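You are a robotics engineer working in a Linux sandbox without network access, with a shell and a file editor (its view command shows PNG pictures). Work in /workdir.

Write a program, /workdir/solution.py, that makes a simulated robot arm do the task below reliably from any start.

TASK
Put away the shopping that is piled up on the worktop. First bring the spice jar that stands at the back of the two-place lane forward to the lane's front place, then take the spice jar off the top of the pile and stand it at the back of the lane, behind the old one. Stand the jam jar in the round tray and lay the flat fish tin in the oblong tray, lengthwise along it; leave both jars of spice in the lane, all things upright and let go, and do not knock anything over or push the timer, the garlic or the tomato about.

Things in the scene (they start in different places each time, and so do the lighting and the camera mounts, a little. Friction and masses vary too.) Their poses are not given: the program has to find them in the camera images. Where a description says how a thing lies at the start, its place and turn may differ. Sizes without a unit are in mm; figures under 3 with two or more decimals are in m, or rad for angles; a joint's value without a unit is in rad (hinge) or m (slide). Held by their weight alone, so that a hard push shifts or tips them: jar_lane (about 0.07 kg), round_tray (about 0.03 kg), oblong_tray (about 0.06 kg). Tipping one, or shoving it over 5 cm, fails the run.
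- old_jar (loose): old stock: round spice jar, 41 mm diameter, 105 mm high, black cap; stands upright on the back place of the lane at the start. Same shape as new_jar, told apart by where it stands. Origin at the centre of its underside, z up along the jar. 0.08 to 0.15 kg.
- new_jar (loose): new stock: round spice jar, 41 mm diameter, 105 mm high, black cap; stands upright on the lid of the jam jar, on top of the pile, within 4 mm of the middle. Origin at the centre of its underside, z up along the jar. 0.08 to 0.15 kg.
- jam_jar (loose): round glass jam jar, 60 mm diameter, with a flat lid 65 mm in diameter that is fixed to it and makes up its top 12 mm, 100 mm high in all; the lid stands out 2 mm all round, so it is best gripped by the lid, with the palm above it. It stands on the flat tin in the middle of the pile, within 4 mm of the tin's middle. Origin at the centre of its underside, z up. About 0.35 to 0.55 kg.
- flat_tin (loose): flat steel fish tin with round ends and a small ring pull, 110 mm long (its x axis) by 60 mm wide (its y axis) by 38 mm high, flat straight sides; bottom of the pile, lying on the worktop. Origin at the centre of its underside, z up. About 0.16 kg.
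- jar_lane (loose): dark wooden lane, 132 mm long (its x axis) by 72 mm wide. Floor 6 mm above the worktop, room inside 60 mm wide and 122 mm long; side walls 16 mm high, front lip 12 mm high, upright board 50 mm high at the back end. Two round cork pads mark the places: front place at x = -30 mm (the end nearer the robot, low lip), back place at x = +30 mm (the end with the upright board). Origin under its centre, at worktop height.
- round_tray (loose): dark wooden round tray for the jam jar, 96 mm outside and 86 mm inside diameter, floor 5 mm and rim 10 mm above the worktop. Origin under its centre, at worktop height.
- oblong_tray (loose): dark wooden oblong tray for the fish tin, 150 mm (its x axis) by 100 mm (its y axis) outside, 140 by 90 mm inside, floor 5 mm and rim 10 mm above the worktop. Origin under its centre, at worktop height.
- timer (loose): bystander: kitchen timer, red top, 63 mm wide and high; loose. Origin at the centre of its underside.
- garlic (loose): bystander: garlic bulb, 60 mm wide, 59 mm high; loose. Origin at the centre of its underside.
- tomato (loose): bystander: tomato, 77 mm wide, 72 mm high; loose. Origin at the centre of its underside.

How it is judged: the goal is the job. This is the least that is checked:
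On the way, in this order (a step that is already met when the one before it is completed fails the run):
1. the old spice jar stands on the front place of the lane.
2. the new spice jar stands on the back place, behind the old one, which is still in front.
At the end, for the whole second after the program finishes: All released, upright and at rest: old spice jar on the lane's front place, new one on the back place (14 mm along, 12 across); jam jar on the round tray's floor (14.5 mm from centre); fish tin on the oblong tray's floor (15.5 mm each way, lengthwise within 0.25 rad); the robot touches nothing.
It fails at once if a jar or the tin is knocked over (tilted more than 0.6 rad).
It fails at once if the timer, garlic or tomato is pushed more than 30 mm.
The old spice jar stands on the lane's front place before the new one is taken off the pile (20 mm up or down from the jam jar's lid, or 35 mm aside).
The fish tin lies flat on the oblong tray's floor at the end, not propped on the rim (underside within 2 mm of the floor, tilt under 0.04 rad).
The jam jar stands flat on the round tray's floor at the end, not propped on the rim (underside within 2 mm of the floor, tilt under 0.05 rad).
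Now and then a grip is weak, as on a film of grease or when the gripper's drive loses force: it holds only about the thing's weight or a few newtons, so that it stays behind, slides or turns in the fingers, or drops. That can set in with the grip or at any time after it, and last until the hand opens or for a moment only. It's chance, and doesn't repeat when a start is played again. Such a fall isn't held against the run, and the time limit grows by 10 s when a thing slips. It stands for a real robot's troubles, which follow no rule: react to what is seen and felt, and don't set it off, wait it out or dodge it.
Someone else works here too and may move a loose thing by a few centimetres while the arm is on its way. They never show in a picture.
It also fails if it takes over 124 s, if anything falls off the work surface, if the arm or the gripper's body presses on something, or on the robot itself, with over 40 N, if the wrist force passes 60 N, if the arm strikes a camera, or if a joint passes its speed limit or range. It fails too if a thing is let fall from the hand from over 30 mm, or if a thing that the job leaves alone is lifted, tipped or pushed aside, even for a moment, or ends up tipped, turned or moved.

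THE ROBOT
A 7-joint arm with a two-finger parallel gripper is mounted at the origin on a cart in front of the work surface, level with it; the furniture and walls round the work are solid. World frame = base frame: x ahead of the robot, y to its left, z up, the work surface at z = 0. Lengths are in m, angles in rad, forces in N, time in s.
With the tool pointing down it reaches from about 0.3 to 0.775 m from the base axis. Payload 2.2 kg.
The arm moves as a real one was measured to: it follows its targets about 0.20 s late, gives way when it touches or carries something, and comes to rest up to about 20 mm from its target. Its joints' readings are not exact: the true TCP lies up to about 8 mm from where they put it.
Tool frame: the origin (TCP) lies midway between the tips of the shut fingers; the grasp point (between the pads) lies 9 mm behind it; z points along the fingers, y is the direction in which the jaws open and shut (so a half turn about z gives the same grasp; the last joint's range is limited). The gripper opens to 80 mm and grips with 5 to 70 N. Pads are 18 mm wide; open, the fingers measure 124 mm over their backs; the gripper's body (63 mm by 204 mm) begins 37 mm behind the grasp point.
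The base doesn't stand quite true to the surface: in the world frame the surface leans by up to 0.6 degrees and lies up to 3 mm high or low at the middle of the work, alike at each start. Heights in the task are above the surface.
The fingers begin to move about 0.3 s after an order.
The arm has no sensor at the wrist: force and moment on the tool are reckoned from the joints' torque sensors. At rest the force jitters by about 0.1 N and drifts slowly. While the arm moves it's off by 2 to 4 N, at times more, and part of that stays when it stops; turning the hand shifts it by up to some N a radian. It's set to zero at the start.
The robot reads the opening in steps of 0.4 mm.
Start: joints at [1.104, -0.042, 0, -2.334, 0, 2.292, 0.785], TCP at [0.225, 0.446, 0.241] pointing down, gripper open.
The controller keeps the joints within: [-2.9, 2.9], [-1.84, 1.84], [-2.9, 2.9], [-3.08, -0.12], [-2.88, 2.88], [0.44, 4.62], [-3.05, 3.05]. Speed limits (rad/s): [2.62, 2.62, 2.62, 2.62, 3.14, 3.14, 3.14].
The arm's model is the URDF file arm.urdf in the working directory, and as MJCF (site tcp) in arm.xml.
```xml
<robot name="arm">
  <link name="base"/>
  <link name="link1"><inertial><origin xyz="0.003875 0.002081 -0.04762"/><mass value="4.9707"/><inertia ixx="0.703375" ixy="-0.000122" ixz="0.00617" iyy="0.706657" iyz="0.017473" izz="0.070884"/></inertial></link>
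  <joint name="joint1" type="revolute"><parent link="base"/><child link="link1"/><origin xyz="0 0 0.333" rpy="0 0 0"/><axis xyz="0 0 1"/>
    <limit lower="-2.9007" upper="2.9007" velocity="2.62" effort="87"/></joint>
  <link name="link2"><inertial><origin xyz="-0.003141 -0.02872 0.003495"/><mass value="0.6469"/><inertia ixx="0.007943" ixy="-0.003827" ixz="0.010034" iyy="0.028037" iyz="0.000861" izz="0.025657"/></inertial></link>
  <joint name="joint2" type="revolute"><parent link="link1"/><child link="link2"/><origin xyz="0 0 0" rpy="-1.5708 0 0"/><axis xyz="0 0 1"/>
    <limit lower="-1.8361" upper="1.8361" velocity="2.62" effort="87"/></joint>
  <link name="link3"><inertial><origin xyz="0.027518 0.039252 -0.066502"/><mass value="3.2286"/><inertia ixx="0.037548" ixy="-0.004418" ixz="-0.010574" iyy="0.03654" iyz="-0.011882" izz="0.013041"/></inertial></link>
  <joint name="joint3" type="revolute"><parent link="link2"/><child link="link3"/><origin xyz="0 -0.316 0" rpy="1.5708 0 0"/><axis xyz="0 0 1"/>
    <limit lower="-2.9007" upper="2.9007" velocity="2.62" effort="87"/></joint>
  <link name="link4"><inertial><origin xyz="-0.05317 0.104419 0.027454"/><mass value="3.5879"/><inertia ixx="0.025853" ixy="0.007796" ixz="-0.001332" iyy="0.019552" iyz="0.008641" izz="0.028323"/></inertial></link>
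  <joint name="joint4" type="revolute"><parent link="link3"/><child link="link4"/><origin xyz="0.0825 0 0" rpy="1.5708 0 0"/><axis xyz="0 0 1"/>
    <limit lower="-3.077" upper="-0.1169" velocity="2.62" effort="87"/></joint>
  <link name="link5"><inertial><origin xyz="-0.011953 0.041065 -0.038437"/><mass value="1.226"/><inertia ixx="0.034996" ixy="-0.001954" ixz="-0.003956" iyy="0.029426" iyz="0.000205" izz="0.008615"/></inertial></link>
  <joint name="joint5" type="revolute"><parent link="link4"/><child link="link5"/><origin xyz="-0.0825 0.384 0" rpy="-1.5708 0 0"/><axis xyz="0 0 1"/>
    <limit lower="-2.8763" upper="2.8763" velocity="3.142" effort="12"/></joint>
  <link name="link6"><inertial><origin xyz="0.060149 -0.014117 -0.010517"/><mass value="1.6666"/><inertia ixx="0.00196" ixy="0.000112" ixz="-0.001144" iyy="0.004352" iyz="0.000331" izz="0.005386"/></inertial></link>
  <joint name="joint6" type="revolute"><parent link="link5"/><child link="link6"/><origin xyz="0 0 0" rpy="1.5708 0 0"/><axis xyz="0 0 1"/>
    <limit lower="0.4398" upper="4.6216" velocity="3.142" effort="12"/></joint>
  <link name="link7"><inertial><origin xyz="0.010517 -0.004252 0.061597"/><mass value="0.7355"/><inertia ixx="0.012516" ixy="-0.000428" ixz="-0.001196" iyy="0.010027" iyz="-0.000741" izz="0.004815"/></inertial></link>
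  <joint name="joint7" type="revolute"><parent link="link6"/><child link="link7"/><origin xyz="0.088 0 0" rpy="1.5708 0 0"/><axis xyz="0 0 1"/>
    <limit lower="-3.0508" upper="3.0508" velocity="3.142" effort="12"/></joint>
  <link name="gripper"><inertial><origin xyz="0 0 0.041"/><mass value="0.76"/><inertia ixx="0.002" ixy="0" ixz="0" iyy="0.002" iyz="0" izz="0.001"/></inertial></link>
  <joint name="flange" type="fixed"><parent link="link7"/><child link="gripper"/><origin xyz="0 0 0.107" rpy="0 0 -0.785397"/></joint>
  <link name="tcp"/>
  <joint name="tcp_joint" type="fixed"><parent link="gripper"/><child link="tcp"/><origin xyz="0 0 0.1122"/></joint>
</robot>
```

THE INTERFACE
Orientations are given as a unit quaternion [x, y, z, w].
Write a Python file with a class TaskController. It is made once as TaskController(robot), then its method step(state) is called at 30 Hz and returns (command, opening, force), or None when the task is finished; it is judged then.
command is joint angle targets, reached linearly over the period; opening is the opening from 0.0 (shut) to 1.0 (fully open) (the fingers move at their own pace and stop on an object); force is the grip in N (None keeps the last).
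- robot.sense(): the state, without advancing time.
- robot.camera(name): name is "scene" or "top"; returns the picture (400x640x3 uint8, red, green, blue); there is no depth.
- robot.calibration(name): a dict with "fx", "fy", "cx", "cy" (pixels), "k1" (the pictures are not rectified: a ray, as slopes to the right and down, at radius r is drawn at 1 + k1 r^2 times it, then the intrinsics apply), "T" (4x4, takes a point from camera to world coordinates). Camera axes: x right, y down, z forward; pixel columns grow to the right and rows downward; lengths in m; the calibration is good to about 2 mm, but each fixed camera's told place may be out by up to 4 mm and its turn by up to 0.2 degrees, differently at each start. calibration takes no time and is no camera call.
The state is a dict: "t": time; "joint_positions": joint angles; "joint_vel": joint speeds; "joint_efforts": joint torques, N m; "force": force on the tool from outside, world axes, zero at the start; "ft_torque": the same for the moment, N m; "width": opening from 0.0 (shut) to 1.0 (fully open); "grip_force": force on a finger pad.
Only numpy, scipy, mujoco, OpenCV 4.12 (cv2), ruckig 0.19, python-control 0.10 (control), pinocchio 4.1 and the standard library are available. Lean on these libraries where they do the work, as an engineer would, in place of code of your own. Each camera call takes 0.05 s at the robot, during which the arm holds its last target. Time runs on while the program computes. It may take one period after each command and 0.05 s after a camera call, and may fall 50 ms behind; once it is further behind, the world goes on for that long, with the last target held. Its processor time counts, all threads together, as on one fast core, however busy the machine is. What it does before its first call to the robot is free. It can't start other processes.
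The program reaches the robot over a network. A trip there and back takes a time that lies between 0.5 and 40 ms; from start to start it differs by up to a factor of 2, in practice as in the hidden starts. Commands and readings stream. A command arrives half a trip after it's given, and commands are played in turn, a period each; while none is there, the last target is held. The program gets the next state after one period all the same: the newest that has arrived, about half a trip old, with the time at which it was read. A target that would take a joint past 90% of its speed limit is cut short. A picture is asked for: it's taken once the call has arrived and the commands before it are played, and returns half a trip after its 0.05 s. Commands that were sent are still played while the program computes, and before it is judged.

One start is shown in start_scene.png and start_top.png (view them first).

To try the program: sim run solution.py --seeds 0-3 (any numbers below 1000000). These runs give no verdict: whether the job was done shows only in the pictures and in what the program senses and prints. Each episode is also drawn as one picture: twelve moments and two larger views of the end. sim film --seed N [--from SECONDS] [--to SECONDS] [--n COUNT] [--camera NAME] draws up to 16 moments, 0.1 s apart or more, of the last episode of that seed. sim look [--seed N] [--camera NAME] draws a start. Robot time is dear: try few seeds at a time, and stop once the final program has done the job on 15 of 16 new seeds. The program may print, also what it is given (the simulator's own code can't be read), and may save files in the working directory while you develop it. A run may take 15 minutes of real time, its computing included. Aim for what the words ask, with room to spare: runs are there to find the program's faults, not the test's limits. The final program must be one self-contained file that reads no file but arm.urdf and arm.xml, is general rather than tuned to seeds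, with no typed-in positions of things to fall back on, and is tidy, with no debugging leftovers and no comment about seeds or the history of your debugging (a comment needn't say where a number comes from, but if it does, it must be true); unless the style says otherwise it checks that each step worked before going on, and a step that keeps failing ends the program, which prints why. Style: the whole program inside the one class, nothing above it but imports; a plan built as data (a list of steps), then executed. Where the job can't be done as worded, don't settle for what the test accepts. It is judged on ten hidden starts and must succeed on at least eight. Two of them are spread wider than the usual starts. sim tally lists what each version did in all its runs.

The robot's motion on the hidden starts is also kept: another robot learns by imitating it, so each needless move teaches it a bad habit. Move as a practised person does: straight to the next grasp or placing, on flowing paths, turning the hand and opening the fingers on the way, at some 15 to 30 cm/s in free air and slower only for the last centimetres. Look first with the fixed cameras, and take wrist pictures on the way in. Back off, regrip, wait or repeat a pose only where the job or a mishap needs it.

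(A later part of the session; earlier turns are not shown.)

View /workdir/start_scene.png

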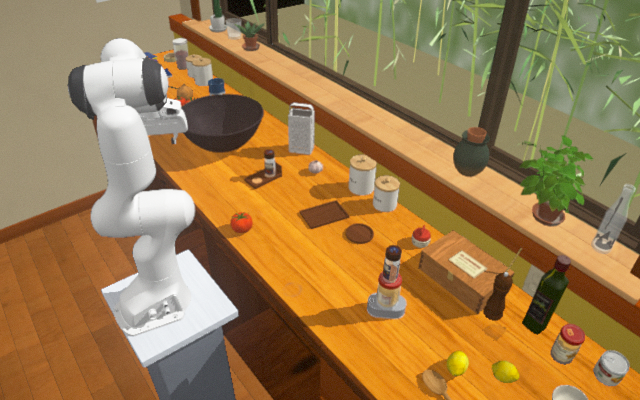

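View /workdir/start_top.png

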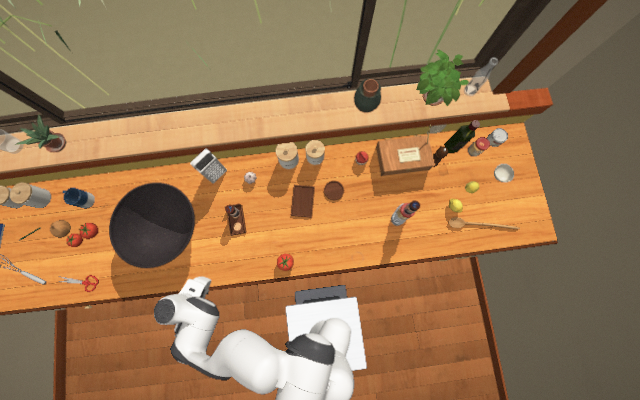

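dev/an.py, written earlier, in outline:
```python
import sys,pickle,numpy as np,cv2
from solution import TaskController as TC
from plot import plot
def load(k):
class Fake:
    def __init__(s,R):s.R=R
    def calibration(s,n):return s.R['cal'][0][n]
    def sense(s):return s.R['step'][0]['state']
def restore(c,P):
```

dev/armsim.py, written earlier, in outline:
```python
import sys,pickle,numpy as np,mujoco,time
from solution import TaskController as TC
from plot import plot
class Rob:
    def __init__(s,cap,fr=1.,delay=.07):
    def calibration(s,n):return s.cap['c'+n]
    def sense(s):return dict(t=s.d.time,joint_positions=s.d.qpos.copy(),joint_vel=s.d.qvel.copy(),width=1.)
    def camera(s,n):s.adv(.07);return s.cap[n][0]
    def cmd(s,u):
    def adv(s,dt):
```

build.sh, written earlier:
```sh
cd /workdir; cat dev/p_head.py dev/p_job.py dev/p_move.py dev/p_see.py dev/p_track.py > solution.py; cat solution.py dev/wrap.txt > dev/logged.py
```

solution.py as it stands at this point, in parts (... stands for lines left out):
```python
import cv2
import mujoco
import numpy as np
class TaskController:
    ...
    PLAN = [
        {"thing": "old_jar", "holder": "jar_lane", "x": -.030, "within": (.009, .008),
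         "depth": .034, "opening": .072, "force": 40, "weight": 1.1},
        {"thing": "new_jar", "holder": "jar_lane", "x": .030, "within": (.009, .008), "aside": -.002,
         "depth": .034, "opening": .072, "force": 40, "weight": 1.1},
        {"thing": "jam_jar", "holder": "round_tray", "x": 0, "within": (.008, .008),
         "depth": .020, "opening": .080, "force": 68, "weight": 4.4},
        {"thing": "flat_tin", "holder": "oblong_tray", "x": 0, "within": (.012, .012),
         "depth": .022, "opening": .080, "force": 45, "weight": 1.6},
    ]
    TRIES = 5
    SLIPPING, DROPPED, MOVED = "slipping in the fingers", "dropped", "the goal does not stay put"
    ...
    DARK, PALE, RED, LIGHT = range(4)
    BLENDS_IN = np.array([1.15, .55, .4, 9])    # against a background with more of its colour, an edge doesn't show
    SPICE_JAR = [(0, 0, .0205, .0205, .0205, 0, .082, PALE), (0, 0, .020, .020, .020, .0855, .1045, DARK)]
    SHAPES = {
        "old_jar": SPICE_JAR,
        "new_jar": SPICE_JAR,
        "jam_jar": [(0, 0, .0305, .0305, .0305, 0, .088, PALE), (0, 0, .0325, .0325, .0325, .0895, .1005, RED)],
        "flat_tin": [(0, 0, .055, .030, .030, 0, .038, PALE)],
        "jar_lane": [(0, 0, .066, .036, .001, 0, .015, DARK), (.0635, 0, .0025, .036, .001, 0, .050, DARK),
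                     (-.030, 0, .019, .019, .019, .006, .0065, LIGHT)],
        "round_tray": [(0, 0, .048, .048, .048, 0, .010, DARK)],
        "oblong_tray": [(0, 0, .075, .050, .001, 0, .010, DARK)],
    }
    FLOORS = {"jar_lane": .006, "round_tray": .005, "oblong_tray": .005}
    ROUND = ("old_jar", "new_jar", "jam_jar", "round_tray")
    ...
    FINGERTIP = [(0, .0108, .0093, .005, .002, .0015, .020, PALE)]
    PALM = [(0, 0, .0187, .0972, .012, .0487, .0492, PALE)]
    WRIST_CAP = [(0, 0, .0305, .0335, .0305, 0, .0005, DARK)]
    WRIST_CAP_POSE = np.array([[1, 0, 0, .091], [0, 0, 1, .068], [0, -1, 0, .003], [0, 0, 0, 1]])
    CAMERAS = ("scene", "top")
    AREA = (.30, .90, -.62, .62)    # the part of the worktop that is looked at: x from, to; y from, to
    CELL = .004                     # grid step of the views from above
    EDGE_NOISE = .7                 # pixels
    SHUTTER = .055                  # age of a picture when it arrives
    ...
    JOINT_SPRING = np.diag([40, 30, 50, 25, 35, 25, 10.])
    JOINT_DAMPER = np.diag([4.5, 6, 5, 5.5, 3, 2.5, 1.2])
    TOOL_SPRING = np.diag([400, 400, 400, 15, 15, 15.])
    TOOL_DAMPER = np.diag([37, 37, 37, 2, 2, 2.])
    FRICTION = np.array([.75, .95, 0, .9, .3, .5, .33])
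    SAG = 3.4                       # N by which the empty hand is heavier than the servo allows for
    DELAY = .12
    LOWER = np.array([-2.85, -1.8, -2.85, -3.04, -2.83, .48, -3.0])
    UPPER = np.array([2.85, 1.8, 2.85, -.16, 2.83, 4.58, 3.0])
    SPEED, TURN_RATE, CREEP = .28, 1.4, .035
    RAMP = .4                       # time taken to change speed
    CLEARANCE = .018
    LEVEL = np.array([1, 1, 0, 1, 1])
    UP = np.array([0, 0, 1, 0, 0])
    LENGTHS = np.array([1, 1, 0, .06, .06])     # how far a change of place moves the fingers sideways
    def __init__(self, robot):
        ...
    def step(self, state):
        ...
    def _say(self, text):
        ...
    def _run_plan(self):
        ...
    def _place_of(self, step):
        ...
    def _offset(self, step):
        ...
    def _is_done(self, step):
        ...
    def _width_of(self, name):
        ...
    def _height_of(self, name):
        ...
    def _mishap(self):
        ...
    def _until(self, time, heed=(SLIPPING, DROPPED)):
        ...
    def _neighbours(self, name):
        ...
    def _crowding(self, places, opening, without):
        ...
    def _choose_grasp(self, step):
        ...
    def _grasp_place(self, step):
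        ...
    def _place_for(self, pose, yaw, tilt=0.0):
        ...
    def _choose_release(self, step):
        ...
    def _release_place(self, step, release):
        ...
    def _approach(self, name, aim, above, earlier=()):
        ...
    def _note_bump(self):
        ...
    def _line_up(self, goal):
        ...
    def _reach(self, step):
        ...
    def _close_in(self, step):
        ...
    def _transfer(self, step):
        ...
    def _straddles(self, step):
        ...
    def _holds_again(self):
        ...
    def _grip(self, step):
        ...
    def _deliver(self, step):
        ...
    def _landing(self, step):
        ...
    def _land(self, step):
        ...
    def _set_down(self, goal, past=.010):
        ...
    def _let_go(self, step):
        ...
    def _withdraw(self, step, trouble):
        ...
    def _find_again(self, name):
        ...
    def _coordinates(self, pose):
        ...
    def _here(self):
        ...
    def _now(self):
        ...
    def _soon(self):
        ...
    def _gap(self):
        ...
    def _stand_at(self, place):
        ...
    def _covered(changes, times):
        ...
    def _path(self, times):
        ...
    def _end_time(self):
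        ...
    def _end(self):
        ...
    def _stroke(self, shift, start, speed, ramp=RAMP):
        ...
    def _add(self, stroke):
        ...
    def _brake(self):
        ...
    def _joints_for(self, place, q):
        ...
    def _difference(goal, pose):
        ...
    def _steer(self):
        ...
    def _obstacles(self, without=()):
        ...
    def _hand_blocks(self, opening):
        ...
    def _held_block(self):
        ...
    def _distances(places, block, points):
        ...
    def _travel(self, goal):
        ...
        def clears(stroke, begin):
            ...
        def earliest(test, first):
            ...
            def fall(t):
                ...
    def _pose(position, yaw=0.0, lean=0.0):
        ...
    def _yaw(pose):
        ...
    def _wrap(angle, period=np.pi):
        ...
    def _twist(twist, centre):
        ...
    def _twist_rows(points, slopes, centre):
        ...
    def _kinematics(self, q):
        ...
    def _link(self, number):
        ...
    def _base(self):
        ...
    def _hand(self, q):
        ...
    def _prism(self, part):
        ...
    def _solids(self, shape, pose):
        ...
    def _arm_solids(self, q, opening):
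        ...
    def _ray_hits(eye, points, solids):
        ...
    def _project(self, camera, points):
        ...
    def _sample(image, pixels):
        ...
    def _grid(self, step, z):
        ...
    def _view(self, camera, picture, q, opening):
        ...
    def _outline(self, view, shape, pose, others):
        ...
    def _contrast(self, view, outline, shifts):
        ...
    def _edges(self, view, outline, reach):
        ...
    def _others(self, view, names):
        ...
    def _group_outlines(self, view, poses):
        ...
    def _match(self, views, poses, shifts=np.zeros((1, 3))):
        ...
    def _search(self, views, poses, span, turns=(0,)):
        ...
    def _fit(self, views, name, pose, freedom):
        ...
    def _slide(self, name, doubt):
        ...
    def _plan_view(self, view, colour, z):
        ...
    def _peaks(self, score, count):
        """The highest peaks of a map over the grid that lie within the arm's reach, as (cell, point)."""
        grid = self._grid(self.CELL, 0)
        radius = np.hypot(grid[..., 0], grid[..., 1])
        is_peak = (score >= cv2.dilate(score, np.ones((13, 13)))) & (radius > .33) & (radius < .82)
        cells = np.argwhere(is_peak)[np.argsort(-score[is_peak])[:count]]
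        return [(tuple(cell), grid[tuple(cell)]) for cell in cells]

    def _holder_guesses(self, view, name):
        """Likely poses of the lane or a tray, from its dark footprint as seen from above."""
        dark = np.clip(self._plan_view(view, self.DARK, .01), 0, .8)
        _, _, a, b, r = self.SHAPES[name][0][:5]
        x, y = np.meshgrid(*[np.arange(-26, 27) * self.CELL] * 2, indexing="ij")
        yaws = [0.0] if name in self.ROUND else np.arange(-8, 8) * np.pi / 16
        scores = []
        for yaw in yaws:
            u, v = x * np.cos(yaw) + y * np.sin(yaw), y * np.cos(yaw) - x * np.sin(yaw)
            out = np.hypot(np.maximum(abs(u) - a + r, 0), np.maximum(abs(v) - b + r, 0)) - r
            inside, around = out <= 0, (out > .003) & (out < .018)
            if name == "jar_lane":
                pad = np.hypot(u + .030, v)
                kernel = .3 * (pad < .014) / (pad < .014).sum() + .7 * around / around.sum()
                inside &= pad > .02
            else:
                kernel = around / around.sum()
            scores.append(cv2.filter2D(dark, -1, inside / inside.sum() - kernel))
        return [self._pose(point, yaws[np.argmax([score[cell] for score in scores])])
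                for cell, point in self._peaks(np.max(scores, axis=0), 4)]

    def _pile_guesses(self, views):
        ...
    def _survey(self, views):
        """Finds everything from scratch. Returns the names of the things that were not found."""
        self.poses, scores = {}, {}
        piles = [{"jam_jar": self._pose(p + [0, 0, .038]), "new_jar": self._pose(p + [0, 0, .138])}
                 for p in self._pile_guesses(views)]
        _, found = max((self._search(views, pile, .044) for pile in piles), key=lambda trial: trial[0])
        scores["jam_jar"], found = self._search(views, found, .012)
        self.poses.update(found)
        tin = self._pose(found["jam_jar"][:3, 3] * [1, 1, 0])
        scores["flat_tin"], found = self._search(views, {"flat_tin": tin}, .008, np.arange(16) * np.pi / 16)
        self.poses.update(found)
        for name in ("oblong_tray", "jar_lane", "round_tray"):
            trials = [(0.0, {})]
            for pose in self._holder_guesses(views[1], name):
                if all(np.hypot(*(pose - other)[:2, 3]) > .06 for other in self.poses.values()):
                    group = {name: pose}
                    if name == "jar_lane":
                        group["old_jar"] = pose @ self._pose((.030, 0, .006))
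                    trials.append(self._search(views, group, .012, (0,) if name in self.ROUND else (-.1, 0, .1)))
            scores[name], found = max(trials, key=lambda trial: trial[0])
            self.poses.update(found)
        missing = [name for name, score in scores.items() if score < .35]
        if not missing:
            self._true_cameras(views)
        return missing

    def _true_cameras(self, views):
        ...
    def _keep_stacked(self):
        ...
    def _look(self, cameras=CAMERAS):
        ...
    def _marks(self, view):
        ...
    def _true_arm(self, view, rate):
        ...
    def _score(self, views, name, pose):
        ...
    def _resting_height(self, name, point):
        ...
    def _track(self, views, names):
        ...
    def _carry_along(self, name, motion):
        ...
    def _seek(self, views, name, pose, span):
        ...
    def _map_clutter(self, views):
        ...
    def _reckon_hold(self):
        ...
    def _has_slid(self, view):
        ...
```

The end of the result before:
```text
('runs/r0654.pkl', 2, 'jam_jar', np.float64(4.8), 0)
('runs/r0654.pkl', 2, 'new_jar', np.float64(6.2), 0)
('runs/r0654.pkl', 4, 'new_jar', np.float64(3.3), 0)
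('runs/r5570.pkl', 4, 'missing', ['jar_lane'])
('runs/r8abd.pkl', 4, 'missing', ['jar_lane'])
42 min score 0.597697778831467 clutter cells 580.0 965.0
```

```bash
cd /workdir; cat > dev/dbg.py <<'E'
import sys;sys.path[:0]=['.','dev']
from an import *
from armsim import Rob
ims=[]
for k,vv in(('5570',4),('0654',2)):
    R=load(k);d={'s':R['pic'][0]['state']}
    for P in R['pic'][:2]:d[P['camera']]=[P['picture']];d['c'+P['camera']]=R['cal'][0][P['camera']]
    rng=np.random.default_rng(0)
    for v in range(1,vv+1):
        c=TC(Rob(d));V=[];I=[]
        for n in c.CAMERAS:
            im=d[n][0]/255.;im=np.clip(im**rng.uniform(.75,1.35)*rng.uniform(.55,1.2)*rng.uniform(.9,1.1,3)+rng.normal(0,.012,im.shape),0,1);I.append((im*255).astype(np.uint8));V.append(c._view(n,I[-1],d['s']['joint_positions'],.08))
    print(c._survey(V),[ (p[:2,3],round(c._yaw(p),2)) for p in c._holder_guesses(V[1],'jar_lane')],R['pic'][2]['poses']['jar_lane'][:2,3],c._pile_guesses(V),c.poses['jam_jar'][:2,3])
    ims.append(np.hstack([draw(c,v,im,np.array([.55,.1,0]),[c._outline(v,c.SHAPES[n],c.poses[n],c._others(v,[n])) for n in c.poses],S=3,box=(90,150)) for v,im in zip(V,I)]))
cv2.imwrite('/workdir/data/y.png',np.vstack(ims)[...,::-1])
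E
python dev/dbg.py
```

View /workdir/data/y.png

```text
['jar_lane'] [(array([ 0.6 , -0.13]), np.float64(-0.2)), (array([ 0.45, -0.23]), np.float64(0.0)), (array([ 0.63, -0.17]), np.float64(1.37)), (array([0.56, 0.25]), np.float64(-1.57))] [ 0.6  -0.13] [array([0.52, 0.2 , 0.  ]), array([0.45, 0.38, 0.  ]), array([0.36, 0.4 , 0.  ])] [0.52 0.21]
[] [(array([0.61, 0.02]), np.float64(-0.2)), (array([0.44, 0.42]), np.float64(1.37)), (array([0.54, 0.19]), np.float64(0.0)), (array([0.57, 0.16]), np.float64(1.37))] [0.6  0.02] [array([0.43, 0.42, 0.  ]), array([ 0.65, -0.31,  0.  ]), array([0.6 , 0.46, 0.  ])] [0.43 0.42]
```

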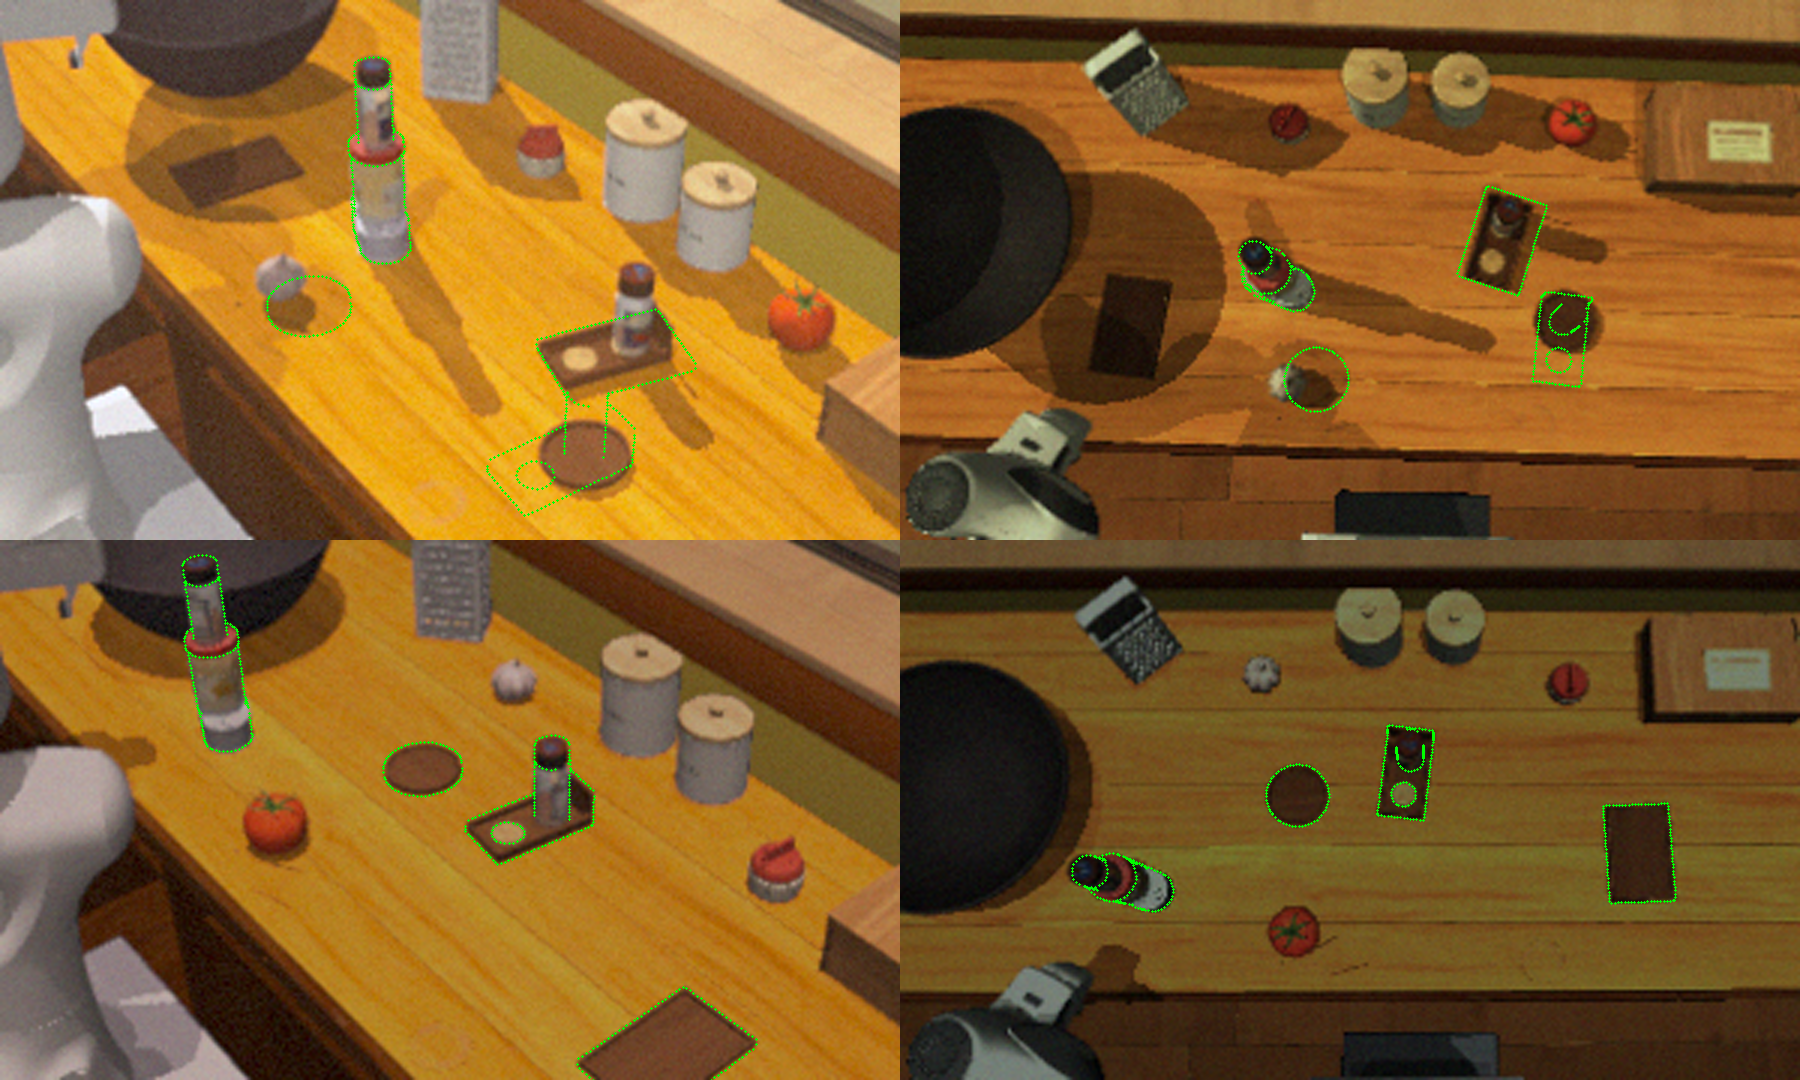

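```bash
cd /workdir; python - <<'E'
exec(open('dev/ed.py').read())
sub(S,'''    def _holder_guesses(self, view, name):
        """Likely poses of the lane or a tray, from its dark footprint as seen from above."""
        dark = np.clip(self._plan_view(view, self.DARK, .01), 0, .8)
''','''    def _holder_guesses(self, views, name):
        """Likely poses of the lane or a tray, from the footprint that is darker than its surroundings in both views."""
        dark = sum(share * np.clip(self._plan_view(view, self.DARK, .01), 0, 1.8) for share, view in zip((.35, .65), views))
''')
sub(S,"self._holder_guesses(views[1], name)","self._holder_guesses(views, name)")
sub(S,"self._peaks(np.max(scores, axis=0), 4)","self._peaks(np.max(scores, axis=0), 5)")
sub(S,"if score < .35]","if score < (.5 if name in self.FLOORS else .35)]")
sub(S,'''for name in ("oblong_tray", "jar_lane", "round_tray"):''','''for name in ("jar_lane", "oblong_tray", "round_tray"):''')
s=open('dev/stress.py').read().replace("default_rng(0)","default_rng(hash(k)%1000 if 0 else sum(map(ord,k)))").replace("range(6)","range(9)");open('dev/stress.py','w').write(s)
E
sh dev/build.sh; OMP_NUM_THREADS=1 python dev/stress.py; sed -i 's/_holder_guesses(V\[1\]/_holder_guesses(V/' dev/dbg.py; python dev/dbg.py | cut -c1-60; cat solution.py
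```

```text
('runs/r0654.pkl', 1, 'jam_jar', np.float64(6.1), 0)
('runs/r0654.pkl', 1, 'new_jar', np.float64(6.6), 0)
42 min score 0.5920451007580547 clutter cells 512.0 1272.0
[] [(array([ 0.6 , -0.13]), np.float64(-0.2)), (array([0.4 ,
[] [(array([0.61, 0.02]), np.float64(-0.2)), (array([ 0.72, 
import cv2
import mujoco
import numpy as np


class TaskController:
    """Puts the shopping away, using two fixed cameras and the arm's own sense of touch.

    Poses are 4x4 matrices in the worktop's frame: the world frame, trued to the surface.
    The job is the list PLAN. It is carried out by generators that yield once a control period.
    """

    # Each step takes a thing to a place (x along the holder) and says how near (along, across) is good enough.
    # depth: how far the fingertips reach below the thing's top; weight: what is expected of it, in N;
    # aside: a bias along the holder, away from the lane's board.
    PLAN = [
        {"thing": "old_jar", "holder": "jar_lane", "x": -.030, "within": (.009, .008),
         "depth": .034, "opening": .072, "force": 40, "weight": 1.1},
        {"thing": "new_jar", "holder": "jar_lane", "x": .030, "within": (.009, .008), "aside": -.002,
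         "depth": .034, "opening": .072, "force": 40, "weight": 1.1},
        {"thing": "jam_jar", "holder": "round_tray", "x": 0, "within": (.008, .008),
         "depth": .020, "opening": .080, "force": 68, "weight": 4.4},
        {"thing": "flat_tin", "holder": "oblong_tray", "x": 0, "within": (.012, .012),
         "depth": .022, "opening": .080, "force": 45, "weight": 1.6},
    ]
    TRIES = 5
    SLIPPING, DROPPED, MOVED = "slipping in the fingers", "dropped", "the goal does not stay put"

    # A shape is a list of upright prisms with rounded corners:
    # (x, y, half length, half width, corner radius, bottom, top, colour that sets it off).
    DARK, PALE, RED, LIGHT = range(4)
    BLENDS_IN = np.array([1.15, .55, .4, 9])    # against a background with more of its colour, an edge doesn't show
    SPICE_JAR = [(0, 0, .0205, .0205, .0205, 0, .082, PALE), (0, 0, .020, .020, .020, .0855, .1045, DARK)]
    SHAPES = {
        "old_jar": SPICE_JAR,
        "new_jar": SPICE_JAR,
        "jam_jar": [(0, 0, .0305, .0305, .0305, 0, .088, PALE), (0, 0, .0325, .0325, .0325, .0895, .1005, RED)],
        "flat_tin": [(0, 0, .055, .030, .030, 0, .038, PALE)],
        "jar_lane": [(0, 0, .066, .036, .001, 0, .015, DARK), (.0635, 0, .0025, .036, .001, 0, .050, DARK),
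                     (-.030, 0, .019, .019, .019, .006, .0065, LIGHT)],
        "round_tray": [(0, 0, .048, .048, .048, 0, .010, DARK)],
        "oblong_tray": [(0, 0, .075, .050, .001, 0, .010, DARK)],
    }
    FLOORS = {"jar_lane": .006, "round_tray": .005, "oblong_tray": .005}
    ROUND = ("old_jar", "new_jar", "jam_jar", "round_tray")
    # The arm's own marks: a fingertip (from its gripping face), the lower edge of the hand's body,
    # and the dark cap on top of the wrist, placed in link 6's frame.
    FINGERTIP = [(0, .0108, .0093, .005, .002, .0015, .020, PALE)]
    PALM = [(0, 0, .0187, .0972, .012, .0487, .0492, PALE)]
    WRIST_CAP = [(0, 0, .0305, .0335, .0305, 0, .0005, DARK)]
    WRIST_CAP_POSE = np.array([[1, 0, 0, .091], [0, 0, 1, .068], [0, -1, 0, .003], [0, 0, 0, 1]])

    CAMERAS = ("scene", "top")
    AREA = (.30, .90, -.62, .62)    # the part of the worktop that is looked at: x from, to; y from, to
    CELL = .004                     # grid step of the views from above
    EDGE_NOISE = .7                 # pixels
    SHUTTER = .055                  # age of a picture when it arrives

    # How the arm follows its targets: springs and dampers in the joints and at the tool, dry friction, a delay.
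    JOINT_SPRING = np.diag([40, 30, 50, 25, 35, 25, 10.])
    JOINT_DAMPER = np.diag([4.5, 6, 5, 5.5, 3, 2.5, 1.2])
    TOOL_SPRING = np.diag([400, 400, 400, 15, 15, 15.])
    TOOL_DAMPER = np.diag([37, 37, 37, 2, 2, 2.])
    FRICTION = np.array([.75, .95, 0, .9, .3, .5, .33])
    SAG = 3.4                       # N by which the empty hand is heavier than the servo allows for
    DELAY = .12
    LOWER = np.array([-2.85, -1.8, -2.85, -3.04, -2.83, .48, -3.0])
    UPPER = np.array([2.85, 1.8, 2.85, -.16, 2.83, 4.58, 3.0])

    SPEED, TURN_RATE, CREEP = .28, 1.4, .035
    RAMP = .4                       # time taken to change speed
    CLEARANCE = .018
    LEVEL = np.array([1, 1, 0, 1, 1])
    UP = np.array([0, 0, 1, 0, 0])
    LENGTHS = np.array([1, 1, 0, .06, .06])     # how far a change of place moves the fingers sideways

    def __init__(self, robot):
        cv2.setNumThreads(1)
        for _ in range(2):
            np.ones(3_000_000)      # touches working memory now, so that its first use doesn't hold up a move
        self.robot = robot
        self.model = mujoco.MjModel.from_xml_path("arm.xml")
        self.data = mujoco.MjData(self.model)
        self.prisms = {}
        self.scratch = np.ones((4, 400, 640), np.float32)
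        self.maps = {camera: np.ones((4 * 400, 640), np.float32) for camera in self.CAMERAS}
        self.middle = np.array([.55, 0, 0])
        self.lenses = {camera: dict(robot.calibration(camera)) for camera in self.CAMERAS}
        self.swell = {camera: np.zeros(4) for camera in self.CAMERAS}   # pixels by which each colour bleeds
        self.arm_error = np.zeros(13)       # twist of the base, then the offsets of the joint readings
        self.arm_doubt = np.diag([.003] * 3 + [.003] * 3 + [.005] * 7) ** 2
        self.poses = {}                     # where each thing stands
        self.stacked = {"new_jar": "jam_jar"}
        self.clutter = np.zeros(self._grid(.01, 0).shape[:2])           # heights of everything else
        self.grasp = None
        self.held, self.in_hand = None, None    # the thing in the hand and its pose there
        self.taken_from, self.taken_at = None, None     # where that thing stood, and the joints then
        self.last_felt = None               # the joints when it was last felt between the fingers
        self.slid = np.eye(4)               # how it has since moved in the hand
        self.bumps = np.zeros((0, 3))       # obstacles known only by touch

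        self.state, self.held_up = robot.sense(), 0.0
        self.q = np.array(self.state["joint_positions"])
        self._stand_at(self._coordinates(self._hand(self.q)))
        self.push = np.zeros(6)             # integral of the tracking error
        self.steered_at = self.state["t"]
        self.touching = False
        self.load, self.lead = 0.0, 0.0
        self.opening, self.force = .080, 40
        self.job = self._run_plan()

    def step(self, state):
        self.held_up += max(state["t"] - self.state["t"] - .07, 0)
        self.state = state
        if state["grip_force"] > 1 and self._mishap() != self.DROPPED:
            self.last_felt = state["joint_positions"]
        if next(self.job, "finished") == "finished":
            return None
        return self._steer(), self.opening / .080, self.force

    # ------------------------------------------------------------------ the job

    def _say(self, text):
        print(f"{self.state['t']:5.1f} s: {text}")

    def _run_plan(self):
        """Does the first step of the plan that the cameras don't show done, until there is none."""
        for _ in range(3):
            views = yield from self._look()
            missing = self._survey(views)
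            if not missing:
                break
            self.poses = {}
        else:
            return self._say(f"stopped: cannot find {', '.join(missing)}")
        self._map_clutter(views)
        self._stand_at(self._here())
        yield

        tries = {step["thing"]: 0 for step in self.PLAN}
        while step := next((step for step in self.PLAN if not self._is_done(step)), None):
            name = step["thing"]
            tries[name] += 1
            if tries[name] > self.TRIES:
                self._say(f"stopped: {name} is not in its place after {self.TRIES} tries")
                break
            trouble = (yield from self._reach(step)) or (yield from self._transfer(step))
            if trouble:
                self._say(f"{name}: {trouble}")
            if gone := (yield from self._withdraw(step, trouble)):
                self._say(f"stopped: {gone} is not to be seen standing upright")
                break
        else:
            self._say("all put away; off their places by (along, across, mm): " + ", ".join(
                f"{step['thing']} {np.round(1000 * self._offset(step)[:2], 1)}" for step in self.PLAN))
        yield from self._until(self._end_time() + .1)

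    def _place_of(self, step):
        return self.poses[step["holder"]] @ self._pose((step["x"], 0, self.FLOORS[step["holder"]]))

    def _offset(self, step):
        """How a thing stands relative to its place: along, across, up and turn."""
        relative = np.linalg.solve(self._place_of(step), self.poses[step["thing"]])
        return np.r_[relative[:3, 3], 0 if step["thing"] in self.ROUND else self._wrap(self._yaw(relative))]

    def _is_done(self, step):
        return (abs(self._offset(step)) < [*step["within"], .003, .16]).all()

    def _width_of(self, name):
        return 2 * self.SHAPES[name][-1][3]

    def _height_of(self, name):
        return self.SHAPES[name][-1][6]

    def _mishap(self):
        """What the fingers feel to be wrong with the grip, if anything."""
        if self.held and self._gap() < self._width_of(self.held) - .007:
            return self.DROPPED
        if self.held and self.state["grip_force"] < .8 * self.force:
            return self.SLIPPING
        return None

    def _until(self, time, heed=(SLIPPING, DROPPED)):
        """Lets the path run until a time, or until a mishap that is to be heeded, which is returned."""
        while self._mishap() not in heed:
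            if self._now() >= time:
                return None
            yield
        return self._mishap()

    def _neighbours(self, name):
        """A thing and those that stand on or under it."""
        return [other for other, pose in self.poses.items() if np.linalg.norm((pose - self.poses[name])[:2, 3]) < .07]

    def _crowding(self, places, opening, without):
        """For each place of the hand, how far it comes within 15 mm of anything; the last 5 mm count fivefold."""
        points, worst = self._obstacles(without), 0
        near = np.linalg.norm(points[:, :2] - places[0, :2], axis=1) < .16
        points = points[near & (points[:, 2] > places[:, 2].min() - .008)]
        for block in self._hand_blocks(opening):
            level, underside = self._distances(places, block, points)
            free = np.maximum(level, places[:, 2:3] + underside - points[:, 2] + .007)
            worst = np.maximum(worst, .015 - free.min(1, initial=1))
        return worst + 4 * np.maximum(worst - .010, 0)

    def _choose_grasp(self, step):
        """The grasp with the most room at both ends and the least turning."""
        name, pose, target = step["thing"], self.poses[step["thing"]], self._place_of(step)
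        now, full = self._end()[3], step["depth"]
        if name in self.ROUND:
            yaws = now + np.arange(-6, 7) * np.pi / 12
            if step["holder"] not in self.ROUND:
                yaws = now + self._wrap(self._yaw(target) - now) + np.arange(-6, 7) * np.pi / 8
            options = [(first, second, 0, depth, 0) for first in yaws for second in yaws
                       for depth in {full, min(full, .025), .017}]
        else:
            lie = now + self._wrap(self._yaw(pose) - now)
            options = [(yaw, yaw + self._wrap(self._yaw(target) - yaw), shift, depth, lean)
                       for yaw in lie + np.array([0, -np.pi, np.pi]) for shift in (0, -.007, .007, -.014, .014)
                       for depth, lean in [(full, 0), (.018, 0), (.014, 0), (.02, -.15), (.02, .15), (.018, -.28), (.018, .28)]]
        first, second, shift, depth, lean = np.array(options).T
        cost = .002 * (abs(first - now) + 1.1 * abs(second - first)) + .15 * abs(shift) + .3 * (full - depth) + .02 * abs(lean)
        if step["holder"] not in self.ROUND:
            cost += .004 * abs(self._wrap(second - self._yaw(target)))
        for end, yaw, tilt, worth in ((pose, first, lean, 1), (target, second, 0 * lean, 1 if name in self.ROUND else .15)):
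            places = np.c_[end[0, 3] + shift * np.cos(yaw), end[1, 3] + shift * np.sin(yaw),
                           end[2, 3] + self._height_of(name) - depth, yaw, tilt]
            distinct, which = np.unique(places, axis=0, return_inverse=True)
            last_joint = np.arctan2(end[1, 3], end[0, 3]) - yaw + np.pi / 4
            cost += worth * self._crowding(distinct, step["opening"], [name])[which] + (abs(last_joint) > 2.7)
        return dict(zip(("yaw", "release yaw", "shift", "depth", "lean"), options[np.argmin(cost)]))

    def _grasp_place(self, step):
        name, grasp = step["thing"], self.grasp
        pose, yaw = self.poses[name], grasp["yaw"]
        if name not in self.ROUND:
            yaw += self._wrap(self._yaw(pose) - yaw)
        point = self._pose(pose[:3, 3], yaw) @ [grasp["shift"], 0, self._height_of(name) - grasp["depth"], 1]
        return np.r_[point[:3], yaw, grasp["lean"]]

    def _place_for(self, pose, yaw, tilt=0.0):
        """The hand's place for standing the held thing at a pose. With a tilt, it is set on one edge and tips flat."""
        edge = np.array([0, -np.sign(tilt) * self._width_of(self.held) / 2, 0])
        origin = self._pose(pose[:3, 3], yaw) @ self._pose(edge, 0, tilt) @ np.r_[-edge, 1]
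        lean = tilt - np.arcsin(self.in_hand[2, 1])
        return np.r_[(origin - self._pose((0, 0, 0), yaw, lean) @ self.in_hand[:, 3])[:3], yaw, lean]

    def _choose_release(self, step):
        """How the held thing is to be set down, as (x, y, turn, tilt): the tin may go aside and tilt to make room."""
        if self.held in self.ROUND:
            return step.get("aside", 0), 0, 0, 0
        # Tipping flat slides the tin towards its low side, which leaves less of the tray's room to go aside in.
        options = [(x, y, turn, tilt) for x in (0, -.006, .006) for y in (0, -.003, .003, -.007, .007)
                   for turn in (0, -.07, .07) for tilt in (0, -.12, .12, -.24, .24, -.36, .36)
                   if abs(y) + .05 * abs(turn) + .017 * abs(tilt) < .0075]
        places = np.array([self._release_place(step, option) for option in options])
        cost = self._crowding(places, step["opening"], [step["holder"]]) + abs(np.array(options)) @ [.3, .4, .025, .025]
        return options[np.argmin(cost + (abs(places[:, 4]) > .4))]

    def _release_place(self, step, release):
        x, y, turn, tilt = release
        target, yaw = self._place_of(step), self.grasp["release yaw"]
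        if self.held not in self.ROUND:
            yaw += self._wrap(self._yaw(target) - yaw) + turn
        return self._place_for(target @ self._pose((x, y, 0)), yaw, tilt)

    def _approach(self, name, aim, above, earlier=()):
< truncated lines 273-1043 >
...ht and dark at the cap's."""
        red = [cv2.blur(np.clip(self._plan_view(view, self.RED, .134), 0, .6), (15, 15)) for view in views]
        dark = [cv2.blur(np.clip(self._plan_view(view, self.DARK, .238), 0, .9), (9, 9)) for view in views]
        return [point for _, point in self._peaks(red[0] * red[1] * dark[0] * dark[1], 3)]

    def _survey(self, views):
        """Finds everything from scratch. Returns the names of the things that were not found."""
        self.poses, scores = {}, {}
        piles = [{"jam_jar": self._pose(p + [0, 0, .038]), "new_jar": self._pose(p + [0, 0, .138])}
                 for p in self._pile_guesses(views)]
        _, found = max((self._search(views, pile, .044) for pile in piles), key=lambda trial: trial[0])
        scores["jam_jar"], found = self._search(views, found, .012)
        self.poses.update(found)
        tin = self._pose(found["jam_jar"][:3, 3] * [1, 1, 0])
        scores["flat_tin"], found = self._search(views, {"flat_tin": tin}, .008, np.arange(16) * np.pi / 16)
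        self.poses.update(found)
        for name in ("jar_lane", "oblong_tray", "round_tray"):
            trials = [(0.0, {})]
            for pose in self._holder_guesses(views, name):
                if all(np.hypot(*(pose - other)[:2, 3]) > .06 for other in self.poses.values()):
                    group = {name: pose}
                    if name == "jar_lane":
                        group["old_jar"] = pose @ self._pose((.030, 0, .006))
                    trials.append(self._search(views, group, .012, (0,) if name in self.ROUND else (-.1, 0, .1)))
            scores[name], found = max(trials, key=lambda trial: trial[0])
            self.poses.update(found)
        missing = [name for name, score in scores.items() if score < (.5 if name in self.FLOORS else .35)]
        if not missing:
            self._true_cameras(views)
        return missing

    def _true_cameras(self, views):
        """Adjusts the things, the cameras and the lean of the worktop together until both views agree."""
        names = list(self.poses)
        spread = np.concatenate([[0, 0, .002, .006, .006, 0]] + [[.0025] * 3 + [.002] * 3 + [.3] * 4] * 2
                                + [self._slide(name, .02).diagonal() for name in names])
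        total = np.zeros(len(spread))
        told = {camera: self.lenses[camera]["T"] for camera in self.CAMERAS}
        for reach in (2.5, 2.0, 1.2, 1.0, 1.0):
            normal, gradient = np.eye(len(spread)), -total
            for k, view in enumerate(views):
                camera, own = view["camera"], 6 + 10 * k
                for i, name in enumerate(names):
                    outline = self._outline(view, self.SHAPES[name], self.poses[name], self._others(view, [name]))
                    miss, weight = self._edges(view, outline, reach)
                    points, slopes = outline["points"], outline["slopes"]
                    rows = np.zeros((len(miss), len(spread)))
                    rows[:, :6] = -self._twist_rows(points, slopes, self.middle)
                    rows[:, own:own + 6] = -self._twist_rows(points, slopes, told[camera][:3, 3])
                    rows[:, own + 6:own + 10] = np.eye(4)[outline["colour"]]
                    rows[:, 26 + 6 * i:32 + 6 * i] = self._twist_rows(points, slopes, self.poses[name][:3, 3])
                    rows *= spread
                    normal += rows.T * weight @ rows
                    gradient = gradient + rows.T @ (weight * (miss - self.swell[camera][outline["colour"]]))
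            change = np.linalg.solve(normal, gradient)
            total += change
            self.arm_error[:6] = (total * spread)[:6]
            for k, camera in enumerate(self.CAMERAS):
                own = (total * spread)[6 + 10 * k:16 + 10 * k]
                self.lenses[camera]["T"] = self._base() @ self._twist(own[:6], told[camera][:3, 3]) @ told[camera]
                self.swell[camera] = own[6:]
            for i, name in enumerate(names):
                twist = (change * spread)[26 + 6 * i:32 + 6 * i]
                self.poses[name] = self._twist(twist, self.poses[name][:3, 3]) @ self.poses[name]
            self._keep_stacked()

    def _keep_stacked(self):
        """Until it is handled, a thing on the pile stays near the middle of the one below, whatever a poor view says."""
        for upper, lower in self.stacked.items():
            away = (self.poses[upper] - self.poses[lower])[:2, 3]
            self.poses[upper][:2, 3] -= away * max(1 - .005 / (np.linalg.norm(away) + 1e-9), 0)

    # ------------------------------------------------------------------ keeping track

    def _look(self, cameras=CAMERAS):
        """Takes pictures without stopping, and learns from them where the hand really is."""
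        views = []
        for camera in reversed(cameras):
            self.lead = .035    # the target stands still while the picture is taken, so set it ahead
            yield
            self.lead = 0.0
            picture = self.robot.camera(camera)
            self.state = self.robot.sense()
            rate = np.array(self.state["joint_vel"])
            view = self._view(camera, picture, self.state["joint_positions"] - self.SHUTTER * rate, self._gap())
            if self.poses:
                self._true_arm(view, rate)
            if self.held:
                self._reckon_hold()
            views.insert(0, view)
        return views

    def _marks(self, view):
        """The outline of the arm's marks in a view: the wrist cap from above, fingertips and palm from the side."""
        hand = self._hand(view["q"])
        if view["camera"] == "top":
            return [self._outline(view, self.WRIST_CAP, self._base() @ self._link(6) @ self.WRIST_CAP_POSE, [])]
        others, count = self._others(view, []), len(view["arm"])
        marks = [self._outline(view, self.FINGERTIP, hand @ self._pose((0, 0, 0), yaw) @ self._pose((0, view["opening"] / 2, 0)),
                               others[:count - 2] + others[count:]) for yaw in (0, np.pi)]
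        palm = self._outline(view, self.PALM, hand, others[:count - 4] + others[count - 2:])
        lower = (palm["points"] - hand[:3, 3]) @ hand[:3, 2] < self.PALM[0][5] + .0002
        return marks + [{key: values[lower] for key, values in palm.items()}]

    def _true_arm(self, view, rate):
        """One step of a Kalman filter on the arm's errors. The marks' own place and the picture's time are in doubt too."""
        base, centre = self._base(), self._hand(view["q"])[:3, 3]
        jacobian = self._kinematics(view["q"])[1]
        prior = np.zeros((17, 17))
        prior[:13, :13] = self.arm_doubt + np.diag([.0005 ** 2] * 3 + [0] * 10)
        prior[13:, 13:] = np.diag([.001, .001, .001, .006]) ** 2
        information, total, start = np.linalg.inv(prior), np.zeros(17), self.arm_error.copy()
        for reach in (2.5, 1.5, 1.0):
            normal, gradient = information.copy(), -information @ total
            for outline in self._marks(view):
                outline["pixels"] += outline["motion"] @ (total[13:16] + total[16] * jacobian[:3] @ rate)
                miss, weight = self._edges(view, outline, reach)
                miss = miss - self.swell[view["camera"]][outline["colour"]]
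                points, slopes = outline["points"], outline["slopes"]
                joints = self._twist_rows(points, slopes, centre) @ jacobian
                joints[:, 6] *= view["camera"] != "top"
                rows = np.c_[self._twist_rows(points, slopes, self.middle), joints, slopes, joints @ rate]
                normal += rows.T * weight @ rows
                gradient += rows.T @ (weight * miss)
            total += np.linalg.solve(normal, gradient)
            self.arm_error = start + total[:13]
        self.arm_doubt = np.linalg.inv(normal)[:13, :13]

    def _score(self, views, name, pose):
        """The share of a thing's outline that the views bear out, and how much of it is on show (pixels)."""
        found = shown = 0.0
        for view in views:
            outline = self._outline(view, self.SHAPES[name], pose, self._others(view, [name]))
            if len(outline["points"]):
                behind = self._sample(view["maps"], (outline["pixels"] + 2 * outline["normal"])[None])[0]
                outline["length"] *= behind < self.BLENDS_IN[outline["colour"]]
                found += self._contrast(view, outline, np.zeros((1, 3)))[0]
                shown += outline["length"].sum()
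        return found / (shown + 3), shown

    def _resting_height(self, name, point):
        """The height of whatever a thing at this point would stand on."""
        heights = [0.0]
        for other, pose in self.poses.items():
            _, _, a, b, r = self.SHAPES[other][0][:5]
            place = np.array([[*pose[:3, 3], self._yaw(pose), 0]])
            if other != name and self._distances(place, (0, a, b, r, 0), point[None])[0] < 0:
                top = pose[2, 3] + self.FLOORS.get(other, self.SHAPES[other][-1][6])
                if top < point[2] + .025:
                    heights.append(top)
        return max(heights)

    def _track(self, views, names):
        """Follows the named things, from the bottom up. Returns those that should show but don't."""
        lost = []
        for name in sorted(names, key=lambda n: (self.poses[n][2, 3], n)):
            old = self.poses[name]
            pose = self._fit(views, name, old, self._slide(name, .004))
            score, shown = self._score(views, name, pose)
            yield
            if shown < 24:
                continue
            if score < .72:
                far = yield from self._seek(views, name, old, .064)
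                far_score, far_shown = self._score(views, name, far)
                if far_score > max(score + .08, .5) and far_shown > 30:
                    pose, score = far, far_score
            if score < .35:
                lost.append(name)
                continue
            if np.linalg.norm((pose - old)[:2, 3]) > .008:
                self._carry_along(name, pose @ np.linalg.inv(old))
            self.poses[name] = pose
        self._keep_stacked()
        return lost

    def _carry_along(self, name, motion):
        """Moves whatever stands on a thing with it."""
        base = self.poses[name]
        for other, pose in self.poses.items():
            if pose[2, 3] > base[2, 3] and np.linalg.norm((pose - base)[:2, 3]) < .045:
                self.poses[other] = motion @ pose

    def _seek(self, views, name, pose, span):
        """The best place for a thing within span of where it was."""
        best = -1.0, {name: pose}
        for turn in (0,) if name in self.ROUND else (0, -.2, .2, -.4, .4):
            best = max(best, self._search(views, {name: pose}, span, (turn,)), key=lambda trial: trial[0])
            yield
            if best[0] > .7:
                break
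        pose = best[1][name].copy()
        if name not in self.FLOORS:
            pose[2, 3] = self._resting_height(name, pose[:3, 3])
        pose = self._search(views, {name: pose}, .012)[1][name]
        return self._fit(views, name, pose, self._slide(name, .01))

    def _map_clutter(self, views):
        """Heights of whatever else stands about: where both views show no wood, less the known things."""
        solid, heights = True, 0.0
        foreign = [np.maximum(*np.split(view["maps"], 4)[self.PALE:self.RED + 1]) for view in views]
        for z in np.arange(.03, .16, .015):
            for view, image in zip(views, foreign):
                solid = solid & (self._sample(image, self._project(view["camera"], self._grid(.01, z))) > .25)
            heights = np.where(solid, z + .005, heights)
        seen = self._sample(foreign[1], self._project("top", self._grid(.01, .035))) > .25
        unsure = cv2.dilate((seen | (self.clutter > 0)).astype(np.uint8), np.ones((3, 3))) > 0
        covered = np.zeros(seen.shape, np.uint8)
        eye = self.lenses["top"]["T"][:3, 3]
        covered[unsure] = self._ray_hits(eye, self._grid(.01, .035)[unsure], self._others(views[1], []))[0].any(0)
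        covered = cv2.dilate(covered, np.ones((3, 3))) > 0
        known, self.clutter = self.clutter, np.where(covered | (self.clutter > .11), self.clutter, 0)
        count, labels = cv2.connectedComponents((seen & ~covered).astype(np.uint8))
        for label in range(1, count):
            blob = labels == label
            if (heights[blob] > 0).sum() < 4:
                continue
            height = known[blob].max() or np.median(heights[blob & (heights > 0)])
            self.clutter[blob] = height
            if height > .11:
                # Where the side view shows bare wood under a tall thing, what is seen from above is an overhang.
                rays = self._grid(.01, .035)[blob] - eye
                ground = eye + rays * (.01 - eye[2]) / rays[:, 2:]
                bare = self._sample(foreign[0], self._project("scene", ground[None]))[0] < .38
                rim = (eye + rays * (height - eye[2]) / rays[:, 2:])[bare]
                if bare.sum() > 12:
                    cells = np.rint((rim[:, :2] - self.AREA[::2]) / .01).astype(int)
                    self.clutter[tuple(np.clip(cells, 0, np.array(blob.shape) - 1).T)] = height

    def _reckon_hold(self):
        """The held thing's pose in the hand. The jaws centre it, but friction can keep it askew to leaning jaws."""
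        taken = np.linalg.solve(self._hand(self.taken_at), self.taken_from)
        askew = -self.grasp["lean"] if self._gap() > self._width_of(self.held) + .0006 else 0
        self.in_hand = self.slid @ self._pose((taken[0, 3], 0, 0), 0, askew) @ self._pose((0, 0, taken[2, 3]))

    def _has_slid(self, view):
        """Looks whether the held thing has slid down or swung in the fingers, and if so notes how it hangs now."""
        name, hand = self.held, self._hand(view["q"])
        pose, slides = hand @ self.in_hand, np.outer(np.arange(0, .032, .002), [0, 0, -1])
        found, shown = self._match([view], {name: pose}, slides)
        if shown < 15:
            return False
        if found.max() > 1.15 * found[0] + 2:
            pose = self._pose(slides[found.argmax()]) @ pose
        along, jaws, up = hand[:3, :3].T
        swing = np.r_[np.cross(jaws, pose[:3, 3] - hand[:3, 3] - .009 * up), jaws]
        freedom = np.c_[.002 * np.r_[along, 0, 0, 0], .0015 * np.r_[jaws, 0, 0, 0], .005 * np.r_[up, 0, 0, 0], .05 * swing]
        pose = self._fit([view], name, pose, freedom)
        hangs = np.linalg.solve(hand, pose)
        slide, swung = self.in_hand[2, 3] - hangs[2, 3], abs(self.in_hand[0, 2] - hangs[0, 2])
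        if slide < .005 and swung < .12:
            return False
        if self._score([view], name, pose)[0] < max(.5, self._score([view], name, hand @ self.in_hand)[0] + .1):
            return False
        self.slid = hangs @ np.linalg.inv(self.in_hand) @ self.slid
        self.in_hand = hangs
        return True
```

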